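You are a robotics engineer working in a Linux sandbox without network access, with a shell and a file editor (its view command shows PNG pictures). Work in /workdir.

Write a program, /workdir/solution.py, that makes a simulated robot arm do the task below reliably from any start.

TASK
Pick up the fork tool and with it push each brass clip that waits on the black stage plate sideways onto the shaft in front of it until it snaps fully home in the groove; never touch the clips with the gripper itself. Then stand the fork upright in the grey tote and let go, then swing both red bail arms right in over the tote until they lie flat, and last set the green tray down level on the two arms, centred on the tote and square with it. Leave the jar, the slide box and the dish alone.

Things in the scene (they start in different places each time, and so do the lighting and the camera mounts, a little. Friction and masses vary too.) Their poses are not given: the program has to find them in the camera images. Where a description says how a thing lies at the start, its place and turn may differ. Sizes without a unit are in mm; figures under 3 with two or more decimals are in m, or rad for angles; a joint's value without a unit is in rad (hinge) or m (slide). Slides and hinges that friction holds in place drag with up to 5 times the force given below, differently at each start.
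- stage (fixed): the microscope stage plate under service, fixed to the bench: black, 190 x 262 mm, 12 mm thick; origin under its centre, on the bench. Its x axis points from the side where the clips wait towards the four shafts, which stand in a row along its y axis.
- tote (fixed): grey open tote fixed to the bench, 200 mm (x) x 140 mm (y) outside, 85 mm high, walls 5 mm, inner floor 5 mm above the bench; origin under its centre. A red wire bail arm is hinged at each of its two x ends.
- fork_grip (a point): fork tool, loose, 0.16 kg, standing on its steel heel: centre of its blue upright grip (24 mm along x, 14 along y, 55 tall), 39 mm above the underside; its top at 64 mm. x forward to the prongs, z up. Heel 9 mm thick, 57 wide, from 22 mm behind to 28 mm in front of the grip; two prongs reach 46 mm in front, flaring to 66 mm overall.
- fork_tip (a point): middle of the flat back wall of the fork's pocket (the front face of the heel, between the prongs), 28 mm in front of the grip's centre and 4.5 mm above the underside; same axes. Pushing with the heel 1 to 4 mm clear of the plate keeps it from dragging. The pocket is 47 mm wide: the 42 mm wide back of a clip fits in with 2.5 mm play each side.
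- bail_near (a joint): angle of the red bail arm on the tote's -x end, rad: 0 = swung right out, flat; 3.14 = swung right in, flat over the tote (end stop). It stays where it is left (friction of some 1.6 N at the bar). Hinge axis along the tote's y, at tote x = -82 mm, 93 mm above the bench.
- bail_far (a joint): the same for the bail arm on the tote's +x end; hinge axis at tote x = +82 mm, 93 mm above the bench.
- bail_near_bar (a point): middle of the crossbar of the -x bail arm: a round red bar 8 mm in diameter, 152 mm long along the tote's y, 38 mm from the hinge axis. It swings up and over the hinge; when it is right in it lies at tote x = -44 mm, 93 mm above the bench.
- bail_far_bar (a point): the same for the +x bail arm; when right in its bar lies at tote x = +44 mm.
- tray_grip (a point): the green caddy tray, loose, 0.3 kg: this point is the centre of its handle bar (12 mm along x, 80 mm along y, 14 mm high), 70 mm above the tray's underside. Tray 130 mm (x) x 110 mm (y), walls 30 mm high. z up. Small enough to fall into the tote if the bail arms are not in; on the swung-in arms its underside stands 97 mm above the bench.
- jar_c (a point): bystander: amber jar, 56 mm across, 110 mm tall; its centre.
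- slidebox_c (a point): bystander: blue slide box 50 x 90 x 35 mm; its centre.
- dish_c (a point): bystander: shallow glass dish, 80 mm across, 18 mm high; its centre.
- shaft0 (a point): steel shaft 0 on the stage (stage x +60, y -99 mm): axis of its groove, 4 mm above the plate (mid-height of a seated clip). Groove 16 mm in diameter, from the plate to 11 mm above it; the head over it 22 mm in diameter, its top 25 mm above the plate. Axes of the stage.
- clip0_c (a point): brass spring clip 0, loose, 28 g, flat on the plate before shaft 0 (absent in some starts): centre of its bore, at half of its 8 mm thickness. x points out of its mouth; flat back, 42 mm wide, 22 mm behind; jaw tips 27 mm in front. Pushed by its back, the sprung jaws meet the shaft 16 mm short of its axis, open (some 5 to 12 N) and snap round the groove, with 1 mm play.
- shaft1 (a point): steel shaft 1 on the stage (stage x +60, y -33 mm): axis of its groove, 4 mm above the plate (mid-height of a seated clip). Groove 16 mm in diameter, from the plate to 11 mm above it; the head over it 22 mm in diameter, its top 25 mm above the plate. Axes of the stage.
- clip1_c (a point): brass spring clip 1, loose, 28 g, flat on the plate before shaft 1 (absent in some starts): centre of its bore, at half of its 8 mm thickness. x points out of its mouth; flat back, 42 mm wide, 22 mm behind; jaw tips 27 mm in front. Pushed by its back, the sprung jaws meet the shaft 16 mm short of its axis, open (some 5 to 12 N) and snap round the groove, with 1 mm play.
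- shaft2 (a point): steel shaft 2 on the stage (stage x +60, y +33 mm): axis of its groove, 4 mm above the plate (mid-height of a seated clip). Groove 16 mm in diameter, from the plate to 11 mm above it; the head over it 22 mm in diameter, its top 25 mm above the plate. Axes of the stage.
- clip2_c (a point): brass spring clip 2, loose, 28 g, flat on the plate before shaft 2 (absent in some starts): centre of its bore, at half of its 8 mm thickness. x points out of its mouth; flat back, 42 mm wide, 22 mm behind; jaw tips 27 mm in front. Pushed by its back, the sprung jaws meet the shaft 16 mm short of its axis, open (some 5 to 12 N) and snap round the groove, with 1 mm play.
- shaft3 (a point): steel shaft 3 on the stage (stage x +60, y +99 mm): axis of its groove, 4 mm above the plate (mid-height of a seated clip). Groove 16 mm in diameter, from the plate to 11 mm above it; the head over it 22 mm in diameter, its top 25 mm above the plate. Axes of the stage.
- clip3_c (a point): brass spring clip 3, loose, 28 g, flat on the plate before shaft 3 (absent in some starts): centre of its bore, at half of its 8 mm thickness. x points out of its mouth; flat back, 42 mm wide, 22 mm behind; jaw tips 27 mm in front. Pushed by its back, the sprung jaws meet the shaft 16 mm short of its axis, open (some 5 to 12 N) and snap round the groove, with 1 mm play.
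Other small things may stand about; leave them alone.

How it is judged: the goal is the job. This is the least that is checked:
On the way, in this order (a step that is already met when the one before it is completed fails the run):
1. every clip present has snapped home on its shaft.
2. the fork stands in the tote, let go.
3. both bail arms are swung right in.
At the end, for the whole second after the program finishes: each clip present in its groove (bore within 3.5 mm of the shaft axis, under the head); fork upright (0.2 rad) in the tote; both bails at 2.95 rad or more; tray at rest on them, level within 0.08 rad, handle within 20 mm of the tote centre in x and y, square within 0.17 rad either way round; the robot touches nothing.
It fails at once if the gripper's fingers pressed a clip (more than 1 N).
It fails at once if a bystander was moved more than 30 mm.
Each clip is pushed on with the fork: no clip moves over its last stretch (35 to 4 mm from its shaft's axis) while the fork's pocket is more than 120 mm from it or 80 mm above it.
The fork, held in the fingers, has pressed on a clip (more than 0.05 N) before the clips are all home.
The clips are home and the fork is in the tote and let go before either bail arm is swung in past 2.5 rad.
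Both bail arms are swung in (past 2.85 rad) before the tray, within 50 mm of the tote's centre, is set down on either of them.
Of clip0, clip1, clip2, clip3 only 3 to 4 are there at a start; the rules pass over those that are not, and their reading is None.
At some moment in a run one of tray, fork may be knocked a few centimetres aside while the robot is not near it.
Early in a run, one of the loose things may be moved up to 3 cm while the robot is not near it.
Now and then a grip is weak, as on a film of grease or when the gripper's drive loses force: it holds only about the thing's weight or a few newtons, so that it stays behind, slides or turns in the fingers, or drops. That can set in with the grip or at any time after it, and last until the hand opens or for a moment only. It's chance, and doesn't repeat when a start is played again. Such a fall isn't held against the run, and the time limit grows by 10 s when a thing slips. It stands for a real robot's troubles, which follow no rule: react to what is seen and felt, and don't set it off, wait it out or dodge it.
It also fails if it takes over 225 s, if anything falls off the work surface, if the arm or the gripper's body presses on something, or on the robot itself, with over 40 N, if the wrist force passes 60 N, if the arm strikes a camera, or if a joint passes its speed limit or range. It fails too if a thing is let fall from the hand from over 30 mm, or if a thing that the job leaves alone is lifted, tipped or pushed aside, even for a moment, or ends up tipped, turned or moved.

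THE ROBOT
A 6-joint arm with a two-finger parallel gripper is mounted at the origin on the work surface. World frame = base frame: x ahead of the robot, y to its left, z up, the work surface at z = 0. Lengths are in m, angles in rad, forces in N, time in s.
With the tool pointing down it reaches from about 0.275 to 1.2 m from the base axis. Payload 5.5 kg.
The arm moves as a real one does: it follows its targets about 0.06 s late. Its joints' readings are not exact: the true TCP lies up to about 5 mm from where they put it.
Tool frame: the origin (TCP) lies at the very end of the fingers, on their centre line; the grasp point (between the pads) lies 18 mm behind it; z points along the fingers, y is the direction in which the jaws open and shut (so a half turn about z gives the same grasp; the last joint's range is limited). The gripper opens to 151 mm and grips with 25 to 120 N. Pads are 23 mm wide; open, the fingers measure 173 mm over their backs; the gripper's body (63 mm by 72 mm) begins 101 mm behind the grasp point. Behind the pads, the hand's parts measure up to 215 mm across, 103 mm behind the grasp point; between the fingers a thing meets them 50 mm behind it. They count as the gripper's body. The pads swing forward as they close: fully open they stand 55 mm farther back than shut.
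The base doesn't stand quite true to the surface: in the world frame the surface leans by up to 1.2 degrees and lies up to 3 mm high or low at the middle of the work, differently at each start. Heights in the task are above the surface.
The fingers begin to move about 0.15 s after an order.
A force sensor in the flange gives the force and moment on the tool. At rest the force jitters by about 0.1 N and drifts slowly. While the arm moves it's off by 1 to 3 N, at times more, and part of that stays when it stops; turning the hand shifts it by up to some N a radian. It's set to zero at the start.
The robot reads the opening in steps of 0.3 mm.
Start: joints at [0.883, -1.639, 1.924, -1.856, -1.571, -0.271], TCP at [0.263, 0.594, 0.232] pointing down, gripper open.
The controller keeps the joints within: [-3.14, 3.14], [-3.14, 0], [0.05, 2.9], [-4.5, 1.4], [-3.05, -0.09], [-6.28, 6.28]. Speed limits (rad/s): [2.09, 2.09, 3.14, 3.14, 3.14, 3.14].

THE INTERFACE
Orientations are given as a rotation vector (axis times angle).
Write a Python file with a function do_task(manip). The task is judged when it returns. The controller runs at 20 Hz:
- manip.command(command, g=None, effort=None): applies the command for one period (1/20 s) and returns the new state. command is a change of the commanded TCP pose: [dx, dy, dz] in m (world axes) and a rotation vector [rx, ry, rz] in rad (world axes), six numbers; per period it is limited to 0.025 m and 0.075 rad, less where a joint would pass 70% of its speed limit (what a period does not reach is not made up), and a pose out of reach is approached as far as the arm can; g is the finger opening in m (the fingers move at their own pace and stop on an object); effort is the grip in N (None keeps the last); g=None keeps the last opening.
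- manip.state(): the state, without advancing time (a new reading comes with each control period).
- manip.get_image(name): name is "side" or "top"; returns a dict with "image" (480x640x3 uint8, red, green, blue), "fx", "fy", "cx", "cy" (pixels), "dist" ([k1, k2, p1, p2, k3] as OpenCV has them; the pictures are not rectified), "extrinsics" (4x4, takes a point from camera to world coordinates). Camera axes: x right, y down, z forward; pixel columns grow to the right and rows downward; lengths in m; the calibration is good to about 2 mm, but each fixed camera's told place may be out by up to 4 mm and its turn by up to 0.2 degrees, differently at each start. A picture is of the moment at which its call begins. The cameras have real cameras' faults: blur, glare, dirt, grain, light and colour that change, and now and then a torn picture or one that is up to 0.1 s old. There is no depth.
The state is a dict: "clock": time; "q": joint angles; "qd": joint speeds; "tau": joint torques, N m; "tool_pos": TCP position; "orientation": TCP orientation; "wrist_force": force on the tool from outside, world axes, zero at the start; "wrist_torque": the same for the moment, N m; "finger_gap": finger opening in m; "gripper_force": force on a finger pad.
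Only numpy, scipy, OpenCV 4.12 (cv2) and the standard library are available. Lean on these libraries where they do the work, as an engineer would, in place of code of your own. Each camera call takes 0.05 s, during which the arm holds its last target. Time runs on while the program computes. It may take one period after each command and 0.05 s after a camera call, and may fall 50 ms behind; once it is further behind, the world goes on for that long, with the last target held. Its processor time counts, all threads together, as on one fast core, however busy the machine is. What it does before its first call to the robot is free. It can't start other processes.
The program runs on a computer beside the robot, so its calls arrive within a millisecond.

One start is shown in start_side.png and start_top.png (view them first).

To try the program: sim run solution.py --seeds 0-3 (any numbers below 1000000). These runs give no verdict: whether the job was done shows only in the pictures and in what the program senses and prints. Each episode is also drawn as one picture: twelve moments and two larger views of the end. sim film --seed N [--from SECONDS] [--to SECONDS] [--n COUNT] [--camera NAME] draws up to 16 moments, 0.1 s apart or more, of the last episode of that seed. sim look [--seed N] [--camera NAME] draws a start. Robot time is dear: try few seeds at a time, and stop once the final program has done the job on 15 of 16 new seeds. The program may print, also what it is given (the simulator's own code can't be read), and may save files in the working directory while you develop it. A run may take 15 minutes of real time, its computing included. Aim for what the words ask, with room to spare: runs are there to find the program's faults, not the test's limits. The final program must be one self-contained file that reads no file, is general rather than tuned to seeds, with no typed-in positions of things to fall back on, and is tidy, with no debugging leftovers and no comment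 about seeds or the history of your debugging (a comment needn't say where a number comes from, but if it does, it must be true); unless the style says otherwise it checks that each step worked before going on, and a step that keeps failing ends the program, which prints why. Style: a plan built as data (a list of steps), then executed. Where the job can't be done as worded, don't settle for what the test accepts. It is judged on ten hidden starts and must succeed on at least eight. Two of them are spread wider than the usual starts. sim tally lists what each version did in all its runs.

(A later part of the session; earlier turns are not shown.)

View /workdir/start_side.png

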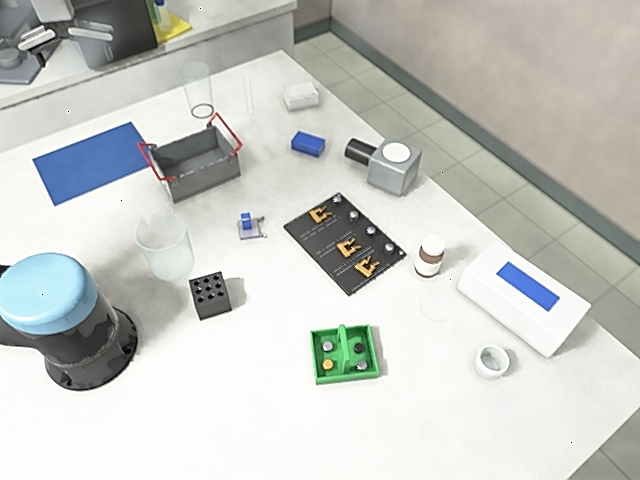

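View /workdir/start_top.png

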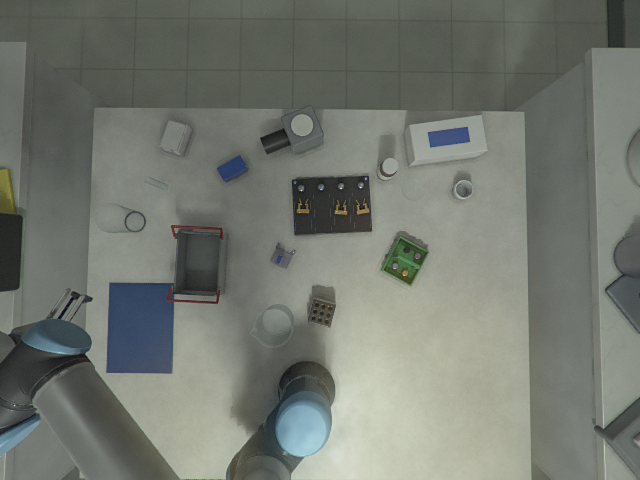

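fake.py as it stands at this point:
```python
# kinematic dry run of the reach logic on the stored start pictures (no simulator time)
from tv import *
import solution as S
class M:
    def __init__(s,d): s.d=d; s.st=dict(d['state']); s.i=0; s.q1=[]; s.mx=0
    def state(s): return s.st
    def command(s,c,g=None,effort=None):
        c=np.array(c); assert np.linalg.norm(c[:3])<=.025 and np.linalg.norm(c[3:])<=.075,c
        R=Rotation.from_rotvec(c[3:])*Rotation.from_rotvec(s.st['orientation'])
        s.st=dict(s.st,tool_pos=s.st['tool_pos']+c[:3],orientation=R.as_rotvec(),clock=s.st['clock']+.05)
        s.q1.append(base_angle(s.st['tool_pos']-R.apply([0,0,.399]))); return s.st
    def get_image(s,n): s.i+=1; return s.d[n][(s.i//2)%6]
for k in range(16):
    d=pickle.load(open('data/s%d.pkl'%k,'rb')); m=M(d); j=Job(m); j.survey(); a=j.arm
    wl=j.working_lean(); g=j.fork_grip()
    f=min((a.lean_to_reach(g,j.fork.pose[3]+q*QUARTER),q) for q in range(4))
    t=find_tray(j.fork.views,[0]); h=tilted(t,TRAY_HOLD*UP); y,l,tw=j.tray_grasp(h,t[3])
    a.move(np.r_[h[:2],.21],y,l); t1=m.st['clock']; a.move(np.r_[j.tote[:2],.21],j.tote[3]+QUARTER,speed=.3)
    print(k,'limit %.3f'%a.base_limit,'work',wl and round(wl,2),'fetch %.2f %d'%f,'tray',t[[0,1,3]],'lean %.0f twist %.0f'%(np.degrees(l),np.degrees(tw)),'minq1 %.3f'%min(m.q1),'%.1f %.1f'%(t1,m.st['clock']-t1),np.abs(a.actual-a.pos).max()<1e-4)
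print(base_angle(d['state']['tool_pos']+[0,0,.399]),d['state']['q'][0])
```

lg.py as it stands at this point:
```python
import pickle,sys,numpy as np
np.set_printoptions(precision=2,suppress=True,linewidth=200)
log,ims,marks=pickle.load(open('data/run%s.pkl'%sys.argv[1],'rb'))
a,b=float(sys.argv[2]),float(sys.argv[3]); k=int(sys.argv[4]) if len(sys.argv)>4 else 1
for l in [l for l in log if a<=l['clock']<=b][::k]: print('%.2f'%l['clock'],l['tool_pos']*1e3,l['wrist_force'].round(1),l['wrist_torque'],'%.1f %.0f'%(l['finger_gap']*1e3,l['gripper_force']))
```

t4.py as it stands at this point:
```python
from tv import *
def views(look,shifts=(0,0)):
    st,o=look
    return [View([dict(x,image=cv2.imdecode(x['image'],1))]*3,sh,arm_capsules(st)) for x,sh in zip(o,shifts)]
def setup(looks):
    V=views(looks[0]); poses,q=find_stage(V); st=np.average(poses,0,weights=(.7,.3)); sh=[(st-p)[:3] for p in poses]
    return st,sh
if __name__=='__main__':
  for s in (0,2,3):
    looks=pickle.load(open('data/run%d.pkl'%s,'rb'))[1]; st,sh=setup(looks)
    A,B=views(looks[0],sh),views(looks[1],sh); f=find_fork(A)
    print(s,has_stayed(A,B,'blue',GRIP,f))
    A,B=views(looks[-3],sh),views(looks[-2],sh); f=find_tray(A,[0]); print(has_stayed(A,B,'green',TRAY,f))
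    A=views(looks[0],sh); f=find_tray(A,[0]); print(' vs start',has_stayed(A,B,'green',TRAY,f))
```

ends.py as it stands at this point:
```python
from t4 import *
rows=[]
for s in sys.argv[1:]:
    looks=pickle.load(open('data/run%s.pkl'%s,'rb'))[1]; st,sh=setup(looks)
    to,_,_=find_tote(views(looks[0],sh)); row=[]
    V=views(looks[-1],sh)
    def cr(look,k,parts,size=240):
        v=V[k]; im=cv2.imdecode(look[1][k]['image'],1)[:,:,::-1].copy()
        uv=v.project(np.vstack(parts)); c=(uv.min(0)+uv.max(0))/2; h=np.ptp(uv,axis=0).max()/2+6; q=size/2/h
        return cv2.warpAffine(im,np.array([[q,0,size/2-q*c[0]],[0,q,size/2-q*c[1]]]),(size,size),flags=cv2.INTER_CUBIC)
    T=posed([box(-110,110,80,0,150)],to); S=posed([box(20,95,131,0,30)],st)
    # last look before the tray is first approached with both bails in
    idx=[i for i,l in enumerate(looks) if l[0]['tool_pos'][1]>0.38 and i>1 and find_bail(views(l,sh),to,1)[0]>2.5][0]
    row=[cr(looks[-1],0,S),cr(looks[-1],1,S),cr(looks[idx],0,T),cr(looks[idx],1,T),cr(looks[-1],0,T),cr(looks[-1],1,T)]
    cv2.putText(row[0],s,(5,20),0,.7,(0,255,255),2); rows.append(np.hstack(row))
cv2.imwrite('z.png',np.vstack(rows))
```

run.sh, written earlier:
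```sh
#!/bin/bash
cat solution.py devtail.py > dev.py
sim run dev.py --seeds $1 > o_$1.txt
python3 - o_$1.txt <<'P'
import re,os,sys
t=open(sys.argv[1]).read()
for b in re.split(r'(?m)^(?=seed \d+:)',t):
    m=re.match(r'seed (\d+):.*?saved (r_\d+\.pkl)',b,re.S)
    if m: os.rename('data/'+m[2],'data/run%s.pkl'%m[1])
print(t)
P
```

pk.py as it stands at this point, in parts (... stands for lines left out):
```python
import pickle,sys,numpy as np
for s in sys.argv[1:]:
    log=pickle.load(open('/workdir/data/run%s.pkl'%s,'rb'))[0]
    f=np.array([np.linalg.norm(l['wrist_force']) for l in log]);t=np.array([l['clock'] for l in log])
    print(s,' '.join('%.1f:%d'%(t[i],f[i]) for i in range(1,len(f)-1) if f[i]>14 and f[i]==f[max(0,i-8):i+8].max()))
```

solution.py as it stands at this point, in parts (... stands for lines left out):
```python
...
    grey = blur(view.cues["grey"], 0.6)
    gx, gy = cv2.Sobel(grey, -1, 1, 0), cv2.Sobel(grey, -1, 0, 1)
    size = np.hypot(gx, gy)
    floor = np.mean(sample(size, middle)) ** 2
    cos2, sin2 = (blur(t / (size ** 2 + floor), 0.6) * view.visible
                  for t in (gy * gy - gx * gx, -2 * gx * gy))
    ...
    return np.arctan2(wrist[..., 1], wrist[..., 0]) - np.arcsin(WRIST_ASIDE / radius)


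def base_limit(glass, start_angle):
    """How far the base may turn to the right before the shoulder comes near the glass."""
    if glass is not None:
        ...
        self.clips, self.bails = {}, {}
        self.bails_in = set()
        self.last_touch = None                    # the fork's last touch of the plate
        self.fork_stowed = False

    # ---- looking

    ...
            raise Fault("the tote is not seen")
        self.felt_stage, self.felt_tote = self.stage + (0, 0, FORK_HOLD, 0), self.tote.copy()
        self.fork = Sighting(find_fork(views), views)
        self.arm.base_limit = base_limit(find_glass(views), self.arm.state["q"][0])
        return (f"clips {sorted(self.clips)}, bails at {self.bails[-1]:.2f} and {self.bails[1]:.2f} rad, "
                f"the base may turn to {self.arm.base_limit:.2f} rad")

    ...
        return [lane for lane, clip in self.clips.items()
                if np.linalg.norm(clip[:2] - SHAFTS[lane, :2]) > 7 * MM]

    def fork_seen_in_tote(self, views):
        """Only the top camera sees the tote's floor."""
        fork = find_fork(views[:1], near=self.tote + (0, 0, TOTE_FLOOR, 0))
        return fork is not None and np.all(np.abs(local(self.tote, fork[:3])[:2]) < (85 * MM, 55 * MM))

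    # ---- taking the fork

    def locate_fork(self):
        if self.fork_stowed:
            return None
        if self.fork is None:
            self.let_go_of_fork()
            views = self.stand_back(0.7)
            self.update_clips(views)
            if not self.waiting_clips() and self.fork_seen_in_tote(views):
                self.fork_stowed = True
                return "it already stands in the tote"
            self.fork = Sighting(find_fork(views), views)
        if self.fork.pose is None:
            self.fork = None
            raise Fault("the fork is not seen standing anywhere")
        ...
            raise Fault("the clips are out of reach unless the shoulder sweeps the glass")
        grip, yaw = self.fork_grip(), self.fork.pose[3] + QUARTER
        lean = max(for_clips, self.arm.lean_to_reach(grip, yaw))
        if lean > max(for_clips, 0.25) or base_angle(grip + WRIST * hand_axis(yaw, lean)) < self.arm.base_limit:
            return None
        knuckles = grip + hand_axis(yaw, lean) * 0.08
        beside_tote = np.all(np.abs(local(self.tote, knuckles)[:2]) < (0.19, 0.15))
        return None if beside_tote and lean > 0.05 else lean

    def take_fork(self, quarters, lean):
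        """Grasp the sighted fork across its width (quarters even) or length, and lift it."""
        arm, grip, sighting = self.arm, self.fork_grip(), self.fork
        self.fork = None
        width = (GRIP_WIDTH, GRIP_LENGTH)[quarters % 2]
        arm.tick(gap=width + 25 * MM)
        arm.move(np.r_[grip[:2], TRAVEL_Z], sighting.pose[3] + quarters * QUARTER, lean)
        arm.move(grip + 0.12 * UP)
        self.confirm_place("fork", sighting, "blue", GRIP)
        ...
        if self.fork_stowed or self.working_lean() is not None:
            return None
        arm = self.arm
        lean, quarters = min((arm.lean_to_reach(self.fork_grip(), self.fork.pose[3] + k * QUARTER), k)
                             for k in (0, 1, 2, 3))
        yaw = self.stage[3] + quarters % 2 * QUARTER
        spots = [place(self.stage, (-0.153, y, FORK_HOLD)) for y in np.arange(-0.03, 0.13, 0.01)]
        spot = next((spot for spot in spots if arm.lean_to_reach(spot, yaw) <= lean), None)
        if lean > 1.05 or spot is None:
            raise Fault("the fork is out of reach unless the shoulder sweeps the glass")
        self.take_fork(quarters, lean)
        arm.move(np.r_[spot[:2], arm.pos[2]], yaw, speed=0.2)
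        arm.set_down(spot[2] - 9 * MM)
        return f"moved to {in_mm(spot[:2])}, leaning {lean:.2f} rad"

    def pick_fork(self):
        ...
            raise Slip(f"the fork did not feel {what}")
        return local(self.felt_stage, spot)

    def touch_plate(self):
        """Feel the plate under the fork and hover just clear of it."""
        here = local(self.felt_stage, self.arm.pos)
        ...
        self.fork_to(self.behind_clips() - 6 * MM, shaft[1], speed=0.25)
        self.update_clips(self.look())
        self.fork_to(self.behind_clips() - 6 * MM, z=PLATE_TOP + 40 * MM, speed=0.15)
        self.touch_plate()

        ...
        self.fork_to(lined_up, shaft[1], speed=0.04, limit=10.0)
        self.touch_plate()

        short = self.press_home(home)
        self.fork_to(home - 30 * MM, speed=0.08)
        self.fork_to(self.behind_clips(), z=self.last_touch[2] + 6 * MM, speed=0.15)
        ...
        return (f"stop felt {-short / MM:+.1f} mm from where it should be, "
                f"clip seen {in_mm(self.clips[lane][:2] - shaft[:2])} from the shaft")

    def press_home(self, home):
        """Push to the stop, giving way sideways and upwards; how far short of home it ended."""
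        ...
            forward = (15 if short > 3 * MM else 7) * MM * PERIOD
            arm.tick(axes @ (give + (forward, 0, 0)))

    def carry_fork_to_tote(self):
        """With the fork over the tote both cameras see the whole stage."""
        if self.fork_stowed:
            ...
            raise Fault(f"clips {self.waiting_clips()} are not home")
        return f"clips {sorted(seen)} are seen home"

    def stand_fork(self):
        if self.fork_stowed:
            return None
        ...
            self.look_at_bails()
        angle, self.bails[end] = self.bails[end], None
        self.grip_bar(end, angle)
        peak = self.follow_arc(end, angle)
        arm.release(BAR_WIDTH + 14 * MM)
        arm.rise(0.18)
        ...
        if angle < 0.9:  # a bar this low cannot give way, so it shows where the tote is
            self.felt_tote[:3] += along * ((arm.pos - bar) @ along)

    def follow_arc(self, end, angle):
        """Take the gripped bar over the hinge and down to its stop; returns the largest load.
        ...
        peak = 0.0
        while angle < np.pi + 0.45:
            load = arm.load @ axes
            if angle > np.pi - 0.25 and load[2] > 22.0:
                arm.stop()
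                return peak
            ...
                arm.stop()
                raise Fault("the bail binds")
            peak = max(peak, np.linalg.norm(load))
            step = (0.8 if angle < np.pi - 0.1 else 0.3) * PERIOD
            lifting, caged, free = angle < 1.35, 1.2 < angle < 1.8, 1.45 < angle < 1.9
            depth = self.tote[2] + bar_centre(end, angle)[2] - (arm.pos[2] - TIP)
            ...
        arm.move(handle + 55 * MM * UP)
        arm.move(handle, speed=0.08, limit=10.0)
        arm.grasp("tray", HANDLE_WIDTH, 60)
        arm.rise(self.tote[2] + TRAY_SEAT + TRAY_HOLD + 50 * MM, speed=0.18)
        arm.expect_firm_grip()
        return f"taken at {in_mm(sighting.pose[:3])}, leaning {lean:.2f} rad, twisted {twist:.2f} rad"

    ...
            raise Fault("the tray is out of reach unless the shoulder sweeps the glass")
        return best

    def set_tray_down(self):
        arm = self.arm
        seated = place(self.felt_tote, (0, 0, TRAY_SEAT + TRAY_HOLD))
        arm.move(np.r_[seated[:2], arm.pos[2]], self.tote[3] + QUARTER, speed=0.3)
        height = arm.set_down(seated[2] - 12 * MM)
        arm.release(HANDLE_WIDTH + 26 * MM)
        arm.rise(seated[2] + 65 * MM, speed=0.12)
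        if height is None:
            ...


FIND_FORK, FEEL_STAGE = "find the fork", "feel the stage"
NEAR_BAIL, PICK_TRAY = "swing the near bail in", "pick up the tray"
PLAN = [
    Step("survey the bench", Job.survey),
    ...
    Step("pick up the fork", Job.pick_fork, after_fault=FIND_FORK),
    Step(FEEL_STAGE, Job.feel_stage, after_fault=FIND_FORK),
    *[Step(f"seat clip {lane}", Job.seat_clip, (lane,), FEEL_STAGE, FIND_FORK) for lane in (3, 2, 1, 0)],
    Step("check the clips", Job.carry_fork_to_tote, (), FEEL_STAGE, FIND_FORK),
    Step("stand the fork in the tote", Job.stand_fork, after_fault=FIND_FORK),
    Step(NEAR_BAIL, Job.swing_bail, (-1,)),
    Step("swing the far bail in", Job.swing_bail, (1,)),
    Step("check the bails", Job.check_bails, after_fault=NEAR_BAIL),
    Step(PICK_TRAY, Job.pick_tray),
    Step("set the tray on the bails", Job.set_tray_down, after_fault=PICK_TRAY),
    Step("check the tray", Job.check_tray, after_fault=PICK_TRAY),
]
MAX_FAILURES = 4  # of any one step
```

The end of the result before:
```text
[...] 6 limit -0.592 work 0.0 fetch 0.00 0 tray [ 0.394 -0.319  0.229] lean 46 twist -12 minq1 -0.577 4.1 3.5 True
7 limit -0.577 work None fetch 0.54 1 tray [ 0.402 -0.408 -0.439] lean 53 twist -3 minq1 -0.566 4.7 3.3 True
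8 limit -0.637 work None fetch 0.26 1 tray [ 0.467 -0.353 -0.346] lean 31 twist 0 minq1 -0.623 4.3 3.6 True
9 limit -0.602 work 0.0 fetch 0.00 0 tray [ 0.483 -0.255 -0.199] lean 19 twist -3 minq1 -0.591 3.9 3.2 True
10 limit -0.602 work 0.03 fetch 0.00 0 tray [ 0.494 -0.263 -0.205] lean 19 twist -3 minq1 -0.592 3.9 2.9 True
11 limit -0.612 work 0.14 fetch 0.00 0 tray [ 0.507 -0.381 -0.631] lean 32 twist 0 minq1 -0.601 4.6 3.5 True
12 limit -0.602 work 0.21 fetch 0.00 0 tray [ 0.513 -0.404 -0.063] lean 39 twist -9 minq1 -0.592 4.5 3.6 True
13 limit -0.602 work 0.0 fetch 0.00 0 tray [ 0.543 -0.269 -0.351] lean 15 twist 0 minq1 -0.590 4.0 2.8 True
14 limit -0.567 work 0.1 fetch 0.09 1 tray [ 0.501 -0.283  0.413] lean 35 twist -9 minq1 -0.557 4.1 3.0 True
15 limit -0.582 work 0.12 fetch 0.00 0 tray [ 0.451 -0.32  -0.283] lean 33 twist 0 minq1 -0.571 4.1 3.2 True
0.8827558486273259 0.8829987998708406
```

```bash
cd /workdir; python3 - <<'E'
s=open('solution.py').read()
def rep(a,b,n=1):
    global s
    assert s.count(a)==n,(s.count(a),a)
    s=s.replace(a,b)
rep("for k in (0, 1, 2, 3))","for k in (0, 1))")
rep("quarters % 2 * QUARTER","quarters * QUARTER")
rep("(GRIP_WIDTH, GRIP_LENGTH)[quarters % 2]","(GRIP_WIDTH, GRIP_LENGTH)[quarters]")
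rep("across its width (quarters even) or length, and lift it","across its width (quarters = 0) or length (1), and lift it")
rep("        arm.set_down(spot[2] - 9 * MM)\n","        self.let_go_of_fork()\n")
rep("max(for_clips, 0.25)","max(for_clips, 0.3)")
open('solution.py','w').write(s)
E
cat > q1.py <<'E'
import pickle,sys,numpy as np
for s in sys.argv[1:]:
    log=pickle.load(open('/workdir/data/run%s.pkl'%s,'rb'))[0]; q=np.array([l['q'] for l in log]); print(s,q.min(0).round(2),q.max(0).round(2))
E
(./run.sh 1-2 > a.txt & ./run.sh 4 > b.txt & ./run.sh 7 > c.txt; wait); cat a.txt b.txt c.txt | grep -v "drawn\|saved"; python3 pk.py 1 2 4 7; python3 q1.py 1 2 4 7; sim tally | tail -3
```

```text
seed 1: ran (134.64 s, 2.19 s of it while the program computed)
  peaks (forces smoothed over 0.04 s; joint_speed as a share of its limit): {'wrist_N': 24.8, 'joint_speed': 0.52}
  printed:
       0.2 s  survey the bench: clips [0, 1, 2], bails at 0.51 and 0.09 rad, the base may turn to -0.57 rad
       0.2 s  find the fork: at (426.0, 89.9) mm, turned 0.73 rad
      15.4 s  bring the fork within reach: moved to (467.4, -80.8) mm, leaning 0.00 rad
      19.4 s  check the fork's place: at (464.7, -81.0) mm, turned 0.10 rad
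      28.3 s  pick up the fork: held, leaning 0.12 rad
      41.8 s  feel the stage: felt (4.2, 0.5, -0.7) mm from where it was seen
      51.3 s  seat clip 2: stop felt +0.9 mm from where it should be, clip seen (-0.7, 1.0) mm from the shaft
      61.4 s  seat clip 1: stop felt +1.3 mm from where it should be, clip seen (-0.4, 0.5) mm from the shaft
      71.8 s  seat clip 0: stop felt +1.7 mm from where it should be, clip seen (-1.0, 2.5) mm from the shaft
      75.8 s  check the clips: clips [0, 1, 2] are seen home
      84.9 s  stand the fork in the tote: floor felt: True, fork seen standing: True
      97.2 s  swing the near bail in: from 0.51 rad to its stop, with at most 16 N on the way
     108.6 s  swing the far bail in: from 0.09 rad to its stop, with at most 12 N on the way
     110.4 s  check the bails: seen at 3.06 and 3.18 rad
     121.0 s  pick up the tray: taken at (518.0, -391.0, 2.3) mm, leaning 0.91 rad, twisted -0.37 rad
     130.2 s  set the tray on the bails: bails felt -0.9 mm from their height
     132.4 s  check the tray: (1.4, -1.5, -1.8) mm from its place, turned 0.01 rad, tilted 0.00 rad
     132.4 s  the job is done
seed 2: ran (125.93 s, 1.43 s of it while the program computed)
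  peaks (forces smoothed over 0.04 s; joint_speed as a share of its limit): {'wrist_N': 37.9, 'joint_speed': 0.46}
  printed:
       0.2 s  survey the bench: clips [0, 1, 2, 3], bails at 0.18 and 0.65 rad, the base may turn to -0.60 rad
       0.2 s  find the fork: at (447.9, 113.9) mm, turned 1.15 rad
       0.2 s  check the fork's place: at (447.9, 113.9) mm, turned 1.15 rad
       9.5 s  pick up the fork: held, leaning 0.31 rad
      23.0 s  feel the stage: felt (-4.4, -4.1, -2.3) mm from where it was seen
      33.0 s  seat clip 3: stop felt +1.1 mm from where it should be, clip seen (2.1, 2.4) mm from the shaft
      43.4 s  seat clip 2: stop felt +1.4 mm from where it should be, clip seen (1.7, 2.4) mm from the shaft
      53.8 s  seat clip 1: stop felt +1.8 mm from where it should be, clip seen (1.6, 1.8) mm from the shaft
      64.1 s  seat clip 0: stop felt +2.1 mm from where it should be, clip seen (1.2, 1.3) mm from the shaft
      69.1 s  check the clips: clips [0, 1, 2, 3] are seen home
      77.8 s  stand the fork in the tote: floor felt: True, fork seen standing: True
      89.3 s  swing the near bail in: from 0.18 rad to its stop, with at most 16 N on the way
     100.5 s  swing the far bail in: from 0.65 rad to its stop, with at most 20 N on the way
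     102.2 s  check the bails: seen at 3.24 and 3.19 rad
     112.6 s  pick up the tray: taken at (502.6, -416.9, -1.2) mm, leaning 0.70 rad, twisted -0.05 rad
     122.1 s  set the tray on the bails: bails felt +5.0 mm from their height
     123.7 s  check the tray: (0.9, -1.2, -0.9) mm from its place, turned 0.01 rad, tilted 0.00 rad
     123.7 s  the job is done
2 run

seed 4: ran (136.14 s, 2.39 s of it while the program computed)
  peaks (forces smoothed over 0.04 s; joint_speed as a share of its limit): {'wrist_N': 26.82, 'joint_speed': 0.4}
  printed:
       0.2 s  survey the bench: clips [0, 1, 2, 3], bails at 0.44 and 0.43 rad, the base may turn to -0.58 rad
       0.2 s  find the fork: at (404.6, -153.7) mm, turned 0.00 rad
       0.2 s  check the fork's place: at (404.6, -153.7) mm, turned 0.00 rad
       6.1 s  pick up the fork FAILED: the fork is no longer where it was seen; resuming at 'find the fork'
      10.7 s  find the fork: at (395.7, -137.1) mm, turned 0.00 rad
      10.7 s  check the fork's place: at (395.7, -137.1) mm, turned 0.00 rad
      19.5 s  pick up the fork: held, leaning 0.24 rad
      33.8 s  feel the stage: felt (2.4, 0.1, -2.0) mm from where it was seen
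      43.8 s  seat clip 3: stop felt +0.8 mm from where it should be, clip seen (-0.1, 0.2) mm from the shaft
      53.8 s  seat clip 2: stop felt +1.0 mm from where it should be, clip seen (0.1, 1.0) mm from the shaft
      63.8 s  seat clip 1: stop felt +1.3 mm from where it should be, clip seen (0.1, 0.6) mm from the shaft
      73.8 s  seat clip 0: stop felt +1.7 mm from where it should be, clip seen (0.7, 1.0) mm from the shaft
      77.8 s  check the clips: clips [0, 1, 2, 3] are seen home
      86.7 s  stand the fork in the tote: floor felt: True, fork seen standing: True
      98.5 s  swing the near bail in: from 0.44 rad to its stop, with at most 14 N on the way
     109.7 s  swing the far bail in: from 0.43 rad to its stop, with at most 13 N on the way
     111.4 s  check the bails: seen at 3.14 and 3.16 rad
     122.3 s  pick up the tray: taken at (504.8, -427.4, 5.2) mm, leaning 0.99 rad, twisted -0.37 rad
     132.1 s  set the tray on the bails: bails felt +3.1 mm from their height
     133.8 s  check the tray: (1.0, 0.3, -0.5) mm from its place, turned 0.01 rad, tilted 0.00 rad
     133.8 s  the job is done
1 run

seed 7: ran (135.81 s, 2.06 s of it while the program computed)
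  peaks (forces smoothed over 0.04 s; joint_speed as a share of its limit): {'wrist_N': 28.62, 'joint_speed': 0.38}
  printed:
       0.2 s  survey the bench: clips [0, 2, 3], bails at 0.40 and 0.32 rad, the base may turn to -0.58 rad
       0.2 s  find the fork: at (349.3, -234.8) mm, turned -0.31 rad
      16.3 s  bring the fork within reach: moved to (416.5, -92.2) mm, leaning 0.54 rad
      20.3 s  check the fork's place: at (413.9, -92.4) mm, turned 0.00 rad
      28.7 s  pick up the fork: held, leaning 0.23 rad
      41.4 s  feel the stage: felt (3.0, -4.1, 2.2) mm from where it was seen
      51.2 s  seat clip 3: stop felt +1.3 mm from where it should be, clip seen (3.0, 1.4) mm from the shaft
      61.7 s  seat clip 2: stop felt +1.7 mm from where it should be, clip seen (3.5, 1.2) mm from the shaft
      73.1 s  seat clip 0: stop felt +2.4 mm from where it should be, clip seen (3.2, 0.2) mm from the shaft
      76.8 s  check the clips: clips [0, 2, 3] are seen home
      85.6 s  stand the fork in the tote: floor felt: True, fork seen standing: True
      97.7 s  swing the near bail in: from 0.40 rad to its stop, with at most 17 N on the way
     109.3 s  swing the far bail in: from 0.32 rad to its stop, with at most 13 N on the way
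     111.2 s  check the bails: seen at 3.12 and 3.10 rad
     121.8 s  pick up the tray: taken at (353.5, -432.5, -4.1) mm, leaning 1.17 rad, twisted -0.05 rad
     130.9 s  set the tray on the bails: bails felt +3.4 mm from their height
     133.5 s  check the tray: (2.3, -0.1, 1.6) mm from its place, turned 0.01 rad, tilted 0.00 rad
     133.5 s  the job is done
1 run

1 14.4:17 33.2:17 80.9:15 91.4:14 96.0:25 107.4:24 128.3:15
2 83.9:15 84.7:15 87.1:14 88.2:39 96.2:14 97.4:15 98.3:14 99.4:35
4 25.5:19 82.9:14 97.4:27 108.6:26
7 33.3:14 93.5:14 96.5:28 106.1:14 108.2:30
1 [-0.56 -2.04  1.89 -3.49 -2.48 -2.49] [ 0.88 -1.28  2.52 -1.49 -1.57  0.61]
2 [-0.59 -2.14  1.77 -2.63 -2.27 -2.78] [ 0.88 -1.37  2.66 -1.38 -1.57 -0.27]
4 [-0.57 -2.15  1.56 -3.59 -2.56 -2.48] [ 0.88 -1.12  2.6  -1.12 -1.57 -0.27]
7 [-0.56 -2.14  1.88 -3.04 -2.74 -2.06] [ 0.88 -1.17  2.62 -1.23 -1.57 -0.27]
version 7, dev.py: 8 runs, on seeds 4-11; peak wrist force 37 N, highest fall 1 mm, largest shift of a thing to be left alone 103 mm
version 8, dev.py: 4 runs, on seeds 1-2,4,7; peak wrist force 38 N, highest fall 0 mm, largest shift of a thing to be left alone 0 mm
The program as it stands hasn't run.
```

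```bash
cd /workdir; sim film --seed 7 --from 114 --to 132 --n 12 --camera side; python3 - <<'E'
s=open('solution.py').read()
def rep(a,b,n=1):
    global s
    assert s.count(a)==n,(s.count(a),a)
    s=s.replace(a,b)
def between(a,b,new):
    global s
    i=s.index(a); j=s.index(b,i); s=s[:i]+new+s[j:]
rep("floor = np.mean(sample(size, middle)) ** 2","floor = np.mean(sample(size, middle)) ** 2 + 1e-9")
rep("angle > np.pi - 0.25 and load[2] > 22.0","angle > np.pi - 0.35 and load[2] > 22.0")
rep("(0.8 if angle < np.pi - 0.1 else 0.3)","(0.8 if angle < np.pi - 0.25 else 0.3)")
rep("        self.fork_stowed = False\n","        self.fork_fetched = self.fork_stowed = False\n        self.glass_top = 0.0\n")
rep('''        self.arm.base_limit = base_limit(find_glass(views), self.arm.state["q"][0])
''','''        glass = find_glass(views)
        if glass is not None:
            self.arm.base_limit = base_limit(*glass, self.arm.state["q"][0])
            self.glass_top = glass[0][2]
''')
between("def base_limit(","class Arm",'''def base_limit(centre, radius, start_angle):
    """How far the base may turn to the right before the shoulder comes near a tall round thing."""
    for angle in np.arange(start_angle, -np.pi, -0.005):
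        out = np.array([-np.sin(angle), np.cos(angle)])
        nearest = out * np.clip(out @ centre[:2], 0, SHOULDER_OUT)
        if np.linalg.norm(nearest - centre[:2]) < SHOULDER_RADIUS + radius + 13 * MM:
            return angle
    return -np.pi


''')
between('''    def fork_seen_in_tote''','''    # ---- taking''','''    def in_tote(self, fork):
        return fork is not None and np.all(np.abs(local(self.tote, fork[:3])[:2]) < (85 * MM, 55 * MM))

    def fork_seen_in_tote(self, views):
        """Only the top camera sees the tote's floor."""
        return self.in_tote(find_fork(views[:1], near=self.tote + (0, 0, TOTE_FLOOR, 0)))

''')
rep('''            if not self.waiting_clips() and self.fork_seen_in_tote(views):
                self.fork_stowed = True
                return "it already stands in the tote"
            self.fork = Sighting(find_fork(views), views)
''','''            pose = find_fork(views)
            elsewhere = pose is not None and not self.in_tote(pose)
            if not (self.waiting_clips() or elsewhere) and self.fork_seen_in_tote(views):
                self.fork_stowed = True
                return "it already stands in the tote"
            self.fork = Sighting(pose, views)
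''')
between('''        knuckles = grip''','''    def take_fork''','''        return None if self.cramped(yaw, lean) > 0 and not self.fork_fetched else lean

    def cramped(self, yaw, lean):
        """By how much the open hand at the fork would come too near the tote and its bails."""
        hand = attitude(yaw, lean).apply([(x, y, z) for x in (-0.031, 0.031) for z in (0.03, 0.06, 0.09)
                                          for y in np.linspace(-0.06, 0.06, 5)])
        outside = np.abs(local(self.tote, self.fork_grip() + hand)[:, :2]) - (0.124, 0.08)
        return max(0.0, 10 * MM - outside.max(1).min())

''')
between('''        lean, quarters = min(''','''        self.take_fork(quarters''','''        options = []
        for quarters in (0, 1):
            yaw = self.fork.pose[3] + quarters * QUARTER
            lean = arm.lean_to_reach(self.fork_grip(), yaw)
            if lean < 1.05:
                options.append((self.cramped(yaw, lean), lean, quarters))
        if not options:
            raise Fault("the fork is out of reach unless the shoulder sweeps the glass")
        _, lean, quarters = min(options)
        yaw = self.stage[3] + quarters * QUARTER
        spots = [place(self.stage, (-0.153, y, FORK_HOLD)) for y in np.arange(-0.03, 0.2, 0.01)]
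        spot = next((spot for spot in spots if arm.lean_to_reach(spot, yaw) <= lean), spots[-1])
''')
rep('''        self.let_go_of_fork()
        return f"moved''','''        self.let_go_of_fork()
        self.fork_fetched = True
        return f"moved''')
rep('''        arm.rise(self.tote[2] + TRAY_SEAT + TRAY_HOLD + 50 * MM, speed=0.18)
''','''        arm.rise(TRAY_HOLD + max(self.tote[2] + TRAY_SEAT + 45 * MM, self.glass_top + 20 * MM), speed=0.18)
''')
rep('''        height = arm.set_down(seated[2] - 12 * MM)
''','''        arm.move(seated + 40 * MM * UP, speed=0.08, limit=8.0)
        height = arm.set_down(seated[2] - 12 * MM)
''')
rep('''Job.set_tray_down, after_fault=PICK_TRAY),
    Step("check the tray", Job.check_tray''','''Job.set_tray_down, (), PICK_TRAY, CHECK_TRAY),
    Step(CHECK_TRAY, Job.check_tray''')
rep('''NEAR_BAIL, PICK_TRAY = "swing the near bail in", "pick up the tray"''','''NEAR_BAIL, PICK_TRAY, CHECK_TRAY = "swing the near bail in", "pick up the tray", "check the tray"''')
open('solution.py','w').write(s)
E
OMP_NUM_THREADS=1 python3 fake.py | cut -c1-50
cat > inj.py <<'E'

# ---- fault injection (development only)
_Base=_Spy; _jobs=[]
_oi=Job.__init__
def _ni(s,m): _oi(s,m); _jobs.append(s)
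Job.__init__=_ni
import inspect as _in
def _where():
    f=_in.currentframe(); n=set()
    while f: n.add(f.f_code.co_name); f=f.f_back
    return n
class _Spy(_Base):
    left=0; todo=None
    def command(s,c,g=None,effort=None):
        if s.todo is None: s.todo=list(CASES)
        if s.left:
            s.left-=1; g=0.06 if s.left>1 else 0.0
        elif s.todo and _jobs and _jobs[0].arm.holding and s.todo[0][1](_jobs[0],_where()):
            print('INJECT',s.todo.pop(0)[0],round(s.log[-1]['clock'],1)); s.left=12; g=0.06
        return super().command(c,g,effort)
_dt=lambda j:np.linalg.norm(j.arm.pos[:2]-j.tote[:2])
E
cat solution.py devtail.py inj.py > i1.py; cp i1.py i2.py; cp i1.py i3.py
cat >> i1.py <<'E'
CASES=[('fork at plate edge',lambda j,w:'touch_plate' in w),('tray mid carry',lambda j,w:'set_tray_down' in w and _dt(j)<0.42)]
E
cat >> i2.py <<'E'
CASES=[('fork on way to tote',lambda j,w:'carry_fork_to_tote' in w and j.arm.pos[2]>.185),('bail',lambda j,w:'follow_arc' in w and j.arm.pos[2]>.125),('tray over bails',lambda j,w:'set_tray_down' in w and _dt(j)<0.03)]
E
cat >> i3.py <<'E'
CASES=[('fork in push',lambda j,w:'press_home' in w),('fork over tote',lambda j,w:'stand_fork' in w),('tray near tote',lambda j,w:'set_tray_down' in w and _dt(j)<0.29)]
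E
cat > runi.sh <<'E'
sim run $1 --seeds $2 > oi_$2.txt; n=$(grep -o 'r_[0-9]*.pkl' oi_$2.txt); mv data/$n data/run$2.pkl
E
(bash runi.sh i1.py 13 & bash runi.sh i2.py 14 & bash runi.sh i3.py 15 & wait); cat oi_1[345].txt; python3 pk.py 13 14 15; sim tally | tail -4
```

```text
picture: /workdir/pics/part_2_7.png
0 limit -3.142 work 0.0 fetch 0.00 0 tray [ 0.404 
1 limit -0.572 work None fetch 0.00 0 tray [ 0.518
2 limit -0.602 work 0.31 fetch 0.00 0 tray [ 0.503
3 limit -0.592 work 0.0 fetch 0.00 0 tray [ 0.512 
4 limit -0.587 work 0.26 fetch 0.26 1 tray [ 0.505
5 limit -0.582 work 0.14 fetch 0.00 0 tray [ 0.434
6 limit -0.592 work 0.0 fetch 0.00 0 tray [ 0.394 
7 limit -0.577 work None fetch 0.54 1 tray [ 0.402
8 limit -0.637 work 0.26 fetch 0.26 1 tray [ 0.467
9 limit -0.602 work 0.0 fetch 0.00 0 tray [ 0.483 
10 limit -0.602 work 0.03 fetch 0.00 0 tray [ 0.49
11 limit -0.612 work 0.14 fetch 0.00 0 tray [ 0.50
12 limit -0.602 work 0.21 fetch 0.00 0 tray [ 0.51
13 limit -0.602 work 0.0 fetch 0.00 0 tray [ 0.543
14 limit -0.567 work 0.1 fetch 0.09 1 tray [ 0.501
15 limit -0.582 work 0.12 fetch 0.00 0 tray [ 0.45
0.8827558486273259 0.8829987998708406
seed 13: stopped at 13.25 s: the force at the wrist passed 60 N (13.25 s, 1.38 s of it while the program computed)
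  peaks (forces smoothed over 0.04 s; joint_speed as a share of its limit): {'wrist_N': 71.77, 'joint_speed': 0.52}
  printed:
       0.2 s  survey the bench: clips [0, 1, 2, 3], bails at 0.33 and 0.40 rad, the base may turn to -0.60 rad
       0.2 s  find the fork: at (433.1, -63.1) mm, turned 0.99 rad
       0.2 s  check the fork's place: at (433.1, -63.1) mm, turned 0.99 rad
      10.3 s  pick up the fork: held, leaning 0.00 rad
    INJECT fork at plate edge 12.4
    saved r_1799222359506456731.pkl
seed 13 drawn, picture: /workdir/pics/film_37_13.png
1 run
seed 14: ran (133.05 s, 1.9 s of it while the program computed)
  peaks (forces smoothed over 0.04 s; joint_speed as a share of its limit): {'wrist_N': 31.21, 'joint_speed': 0.42}
  printed:
       0.2 s  survey the bench: clips [0, 1, 2, 3], bails at 0.53 and 0.69 rad, the base may turn to -0.57 rad
       0.2 s  find the fork: at (412.5, -81.8) mm, turned -0.99 rad
       0.2 s  check the fork's place: at (412.5, -81.8) mm, turned -0.99 rad
       9.8 s  pick up the fork: held, leaning 0.10 rad
      23.3 s  feel the stage: felt (4.2, -4.1, 1.0) mm from where it was seen
      33.4 s  seat clip 3: stop felt +1.4 mm from where it should be, clip seen (2.4, 1.2) mm from the shaft
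      43.5 s  seat clip 2: stop felt +1.5 mm from where it should be, clip seen (3.3, 1.3) mm from the shaft
      53.4 s  seat clip 1: stop felt +1.4 mm from where it should be, clip seen (2.7, 0.2) mm from the shaft
      63.3 s  seat clip 0: stop felt +1.3 mm from where it should be, clip seen (2.5, 2.0) mm from the shaft
    INJECT fork on way to tote 64.8
      65.9 s  check the clips FAILED: the fork has left the fingers; resuming at 'find the fork'
      69.2 s  find the fork: at (565.9, -102.9) mm, turned -0.47 rad
      69.2 s  check the fork's place: at (565.9, -102.9) mm, turned -0.47 rad
      77.8 s  pick up the fork: held, leaning 0.00 rad
      80.8 s  check the clips: clips [0, 1, 2, 3] are seen home
      89.5 s  stand the fork in the tote: floor felt: True, fork seen standing: True
    INJECT bail 97.2
     101.6 s  swing the near bail in: from 0.53 rad to its stop, with at most 22 N on the way
     113.1 s  swing the far bail in: from 0.69 rad to its stop, with at most 13 N on the way
     114.9 s  check the bails: seen at 3.19 and 3.14 rad
     124.7 s  pick up the tray: taken at (500.9, -283.5, 4.0) mm, leaning 0.63 rad, twisted -0.16 rad
    INJECT tray over bails 127.3
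     128.4 s  set the tray on the bails FAILED: the tray has left the fingers; resuming at 'check the tray'
     130.8 s  check the tray: (-0.3, -4.0, -0.3) mm from its place, turned 0.02 rad, tilted 0.00 rad
     130.8 s  the job is done
    saved r_1799222632766434269.pkl
seed 14 drawn, picture: /workdir/pics/film_36_14.png
1 run
seed 15: ran (124.82 s, 3.67 s of it while the program computed)
  peaks (forces smoothed over 0.04 s; joint_speed as a share of its limit): {'wrist_N': 34.12, 'joint_speed': 0.41}
  printed:
       0.2 s  survey the bench: clips [0, 2, 3], bails at 0.55 and 0.18 rad, the base may turn to -0.58 rad
       0.2 s  find the fork: at (420.4, -47.3) mm, turned -0.37 rad
       0.2 s  check the fork's place: at (420.4, -47.3) mm, turned -0.37 rad
      10.0 s  pick up the fork: held, leaning 0.12 rad
      22.9 s  feel the stage: felt (4.0, -4.2, 1.5) mm from where it was seen
    INJECT fork in push 28.4
      32.5 s  seat clip 3: stop felt +0.6 mm from where it should be, clip seen (3.3, -0.3) mm from the shaft
      41.9 s  seat clip 2: stop felt -1.9 mm from where it should be, clip seen (2.7, -0.7) mm from the shaft
      52.9 s  seat clip 0: stop felt +2.1 mm from where it should be, clip seen (1.8, -0.0) mm from the shaft
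      56.9 s  check the clips: clips [0, 2, 3] are seen home
    INJECT fork over tote 56.9
      58.5 s  stand the fork in the tote FAILED: the fork has left the fingers; resuming at 'find the fork'
      61.4 s  find the fork: it already stands in the tote
      74.3 s  swing the near bail in: from 0.55 rad to its stop, with at most 17 N on the way
      86.6 s  swing the far bail in: from 0.18 rad to its stop, with at most 21 N on the way
      88.4 s  check the bails: seen at 3.08 and 3.04 rad
      98.1 s  pick up the tray: taken at (451.3, -319.8, -1.4) mm, leaning 0.58 rad, twisted 0.00 rad
    INJECT tray near tote 99.8
     100.9 s  set the tray on the bails FAILED: the tray has left the fingers; resuming at 'check the tray'
     102.9 s  check the tray FAILED: the tray is not seen on the tote; resuming at 'pick up the tray'
     113.8 s  pick up the tray: taken at (461.6, 72.0, 6.7) mm, leaning 0.00 rad, twisted 0.00 rad
     120.2 s  set the tray on the bails: bails felt +1.8 mm from their height
     122.0 s  check the tray: (3.1, -1.5, -0.2) mm from its place, turned 0.02 rad, tilted 0.00 rad
     122.0 s  the job is done
    saved r_1799222622284939136.pkl
seed 15 drawn, picture: /workdir/pics/film_38_15.png
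1 run
13 
14 96.1:14 98.0:21 100.4:31 112.0:28
15 29.3:25 30.9:18 69.5:14 73.2:29 83.0:19 85.4:35
version 9, i1.py: 1 runs, on seeds 13; peak wrist force 72 N, highest fall 29 mm, largest shift of a thing to be left alone 0 mm
version 10, i3.py: 1 runs, on seeds 15; peak wrist force 34 N, highest fall 118 mm, largest shift of a thing to be left alone 0 mm
version 11, i2.py: 1 runs, on seeds 14; peak wrist force 31 N, highest fall 91 mm, largest shift of a thing to be left alone 0 mm
The program as it stands hasn't run.
```

View /workdir/pics/part_2_7.png

```bash
cd /workdir; python3 lg.py 13 12.2 14; python3 lg.py 15 28.2 31 2; cat > tr.py <<'E'
from t4 import *
for s in (1,2,4,7,14,15):
    looks=pickle.load(open('data/run%d.pkl'%s,'rb'))[1]; st,sh=setup(looks); to,_,_=find_tote(views(looks[0],sh))
    print(s,'empty tote ->',find_fork(views(looks[0],sh)[:1],near=to+(0,0,.005,0)))
E
python3 tr.py; python3 ends.py 1 2 4 7 14 15
```

View /workdir/z.png

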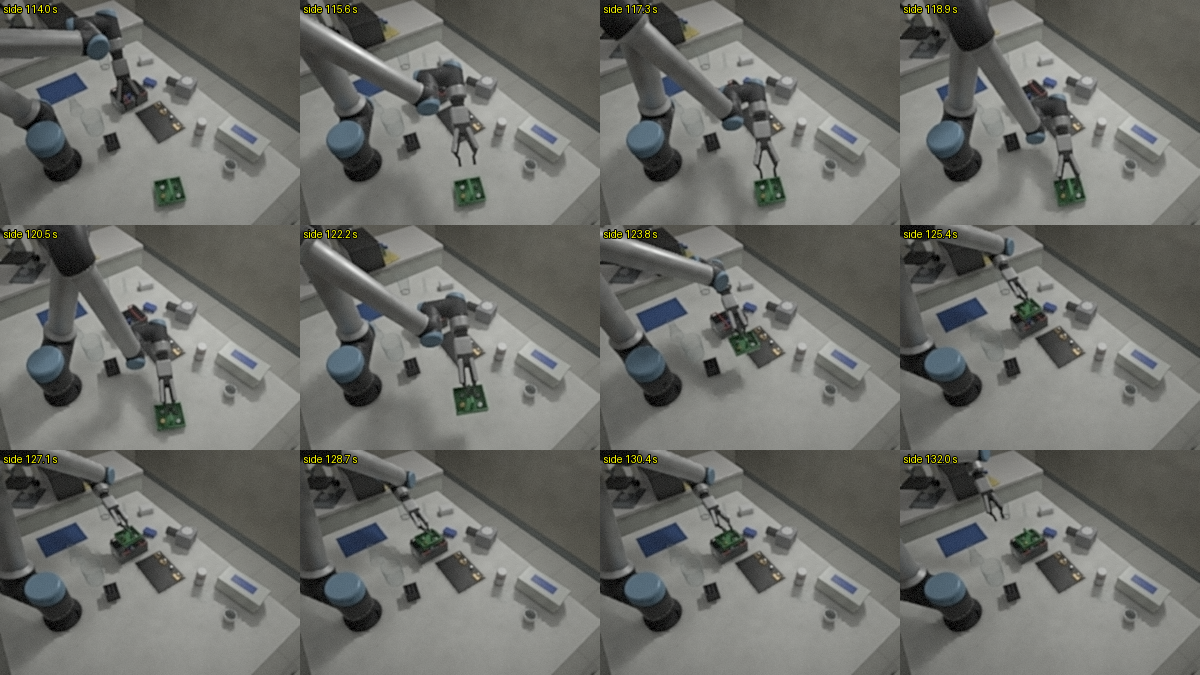

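```text
12.38 [530.82  46.23  71.83] [-0.1 -1.8 -1.9] [0.03 0.   0.01] 20.1 121
12.43 [530.82  46.23  71.83] [ 0.  -1.9 -2.3] [ 0.02 -0.    0.01] 20.1 121
12.47 [530.81  46.23  71.83] [ 0.5 -2.  -1.5] [0.   0.   0.01] 20.1 121
12.53 [530.81  46.23  71.83] [ 0.5 -2.1 -1.7] [ 0.03 -0.01  0.01] 20.1 121
12.57 [530.81  46.23  71.83] [ 0.2 -2.1 -1.9] [ 0.02 -0.01  0.01] 20.1 121
12.62 [530.85  46.23  71.75] [ 0.5 -1.9  0.5] [ 0.01 -0.03  0.02] 26.4 0
12.68 [531.02  46.18  71.39] [ 0.5 -1.7  0.4] [ 0.01 -0.03  0.  ] 34.5 0
12.72 [531.03  46.18  70.77] [ 0.1 -1.2  0.3] [ 0.02 -0.01  0.01] 42.4 0
12.78 [531.    46.19  70.09] [ 0.4 -1.2  0.3] [0.01 0.01 0.02] 50.3 0
12.82 [531.    46.19  69.44] [ 0.7 -1.7  0.9] [ 0.   -0.01  0.01] 58.5 0
12.88 [531.01  46.18  68.79] [ 0.5 -1.6  1.2] [-0.03 -0.02  0.02] 59.8 0
12.93 [531.    46.18  68.13] [-0.  -1.6  1.6] [-0.03 -0.02  0.02] 60.1 0
12.97 [531.    46.19  67.48] [ 0.2 -0.7  1.6] [-0.04 -0.02  0.01] 60.1 0
13.03 [531.    46.18  66.83] [ 0.1 -1.3  1.5] [-0.03 -0.02  0.01] 60.1 0
13.07 [531.    46.18  66.18] [ 0.8 -1.2  1.9] [-0.02 -0.01  0.02] 60.1 0
13.12 [531.    46.18  65.53] [ 0.5 -1.5  1.6] [-0.02 -0.01  0.02] 60.1 0
13.18 [531.    46.18  64.89] [ 0.4 -1.5  1. ] [-0.02 -0.03  0.01] 53.6 0
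13.22 [530.86  46.07  64.42] [-35.3   0.4  70.1] [ 1.01 15.42  0.13] 46.2 39
28.23 [593.63  43.01  34.47] [-1.7  0.6  0.6] [ 0.41 -0.11  0.03] 20.1 122
28.33 [593.25  43.11  35.19] [-0.9  0.1 -1.9] [ 0.51 -0.04  0.02] 20.1 121
28.43 [593.34  43.1   36.53] [-1.5  0.2 -1.4] [ 0.49 -0.09  0.04] 20.1 121
28.53 [593.34  43.1   36.66] [-1.7  0.2 -1.7] [ 0.51 -0.08  0.06] 20.1 121
28.63 [594.09  43.03  36.71] [-1.9  0.7  0.2] [ 0.41 -0.05  0.04] 34.5 0
28.73 [595.67  42.9   36.77] [-2.4  1.   0.3] [ 0.4  -0.08  0.04] 50.3 0
28.83 [597.19  42.78  36.78] [-2.   0.4  0.1] [ 0.4  -0.09  0.05] 59.8 0
28.93 [598.68  42.67  36.77] [-2.   0.4 -0.3] [ 0.39 -0.09  0.05] 60.1 0
29.03 [600.18  42.56  36.77] [-2.5  0.2 -0.4] [ 0.38 -0.09  0.07] 60.1 0
29.13 [601.67  42.45  36.77] [-2.8 -0.3  0. ] [ 0.41 -0.09  0.06] 53.6 0
29.23 [603.12  42.35  36.76] [-3.7  0.1  1.3] [0.42 0.43 0.01] 37.8 1
29.33 [604.69  42.2   36.85] [-13.5   1.6  21.5] [-0.17  3.59 -0.39] 22.6 47
29.43 [606.69  41.95  37.61] [-6.2 -0.1  9.6] [-0.02  1.39 -0.11] 19.9 122
29.53 [607.95  41.89  37.64] [-5.4 -0.   8.1] [ 0.09  1.19 -0.1 ] 19.9 122
29.63 [609.3   41.81  37.65] [-5.2  0.2  6.8] [ 0.18  1.18 -0.09] 19.9 121
29.73 [610.67  41.73  37.67] [-5.3 -0.4  6.1] [ 0.21  1.29 -0.12] 19.9 121
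29.83 [612.08  41.64  37.68] [-4.6  0.1  4.2] [ 0.3   1.06 -0.09] 19.9 121
29.93 [613.54  41.55  37.69] [-4.5  0.8  2.9] [ 0.35  0.79 -0.06] 19.9 121
30.03 [615.02  41.46  37.7 ] [-3.3  0.6  2. ] [ 0.39  0.51 -0.02] 19.9 121
30.13 [616.52  41.35  37.7 ] [-3.1  0.4  1. ] [0.43 0.25 0.  ] 19.9 121
30.23 [618.04  41.24  37.7 ] [-2.   0.5  0. ] [0.41 0.08 0.01] 19.9 121
30.33 [619.54  41.13  37.7 ] [-1.7  0.5  0.6] [0.44 0.08 0.02] 19.9 121
30.43 [621.04  41.02  37.69] [-2.2  0.3  0.2] [0.42 0.07 0.03] 19.9 121
30.53 [622.17  40.93  37.69] [-2.5  0.3 -0. ] [0.41 0.04 0.03] 19.9 121
30.63 [622.86  40.88  37.69] [-2.8  0.2  0.2] [0.41 0.07 0.03] 19.9 121
30.73 [623.55  40.83  37.69] [-2.6  0.5  0.3] [0.41 0.06 0.04] 19.9 121
30.83 [624.02  40.78  37.69] [-10.3   1.1   8.8] [ 0.38  3.13 -0.33] 19.9 122
30.93 [624.14  40.75  37.72] [-12.1   1.6  10.5] [ 0.42  3.85 -0.41] 19.9 123
1 empty tote -> None
2 empty tote -> None
4 empty tote -> None
7 empty tote -> None
14 empty tote -> None
15 empty tote -> None
```

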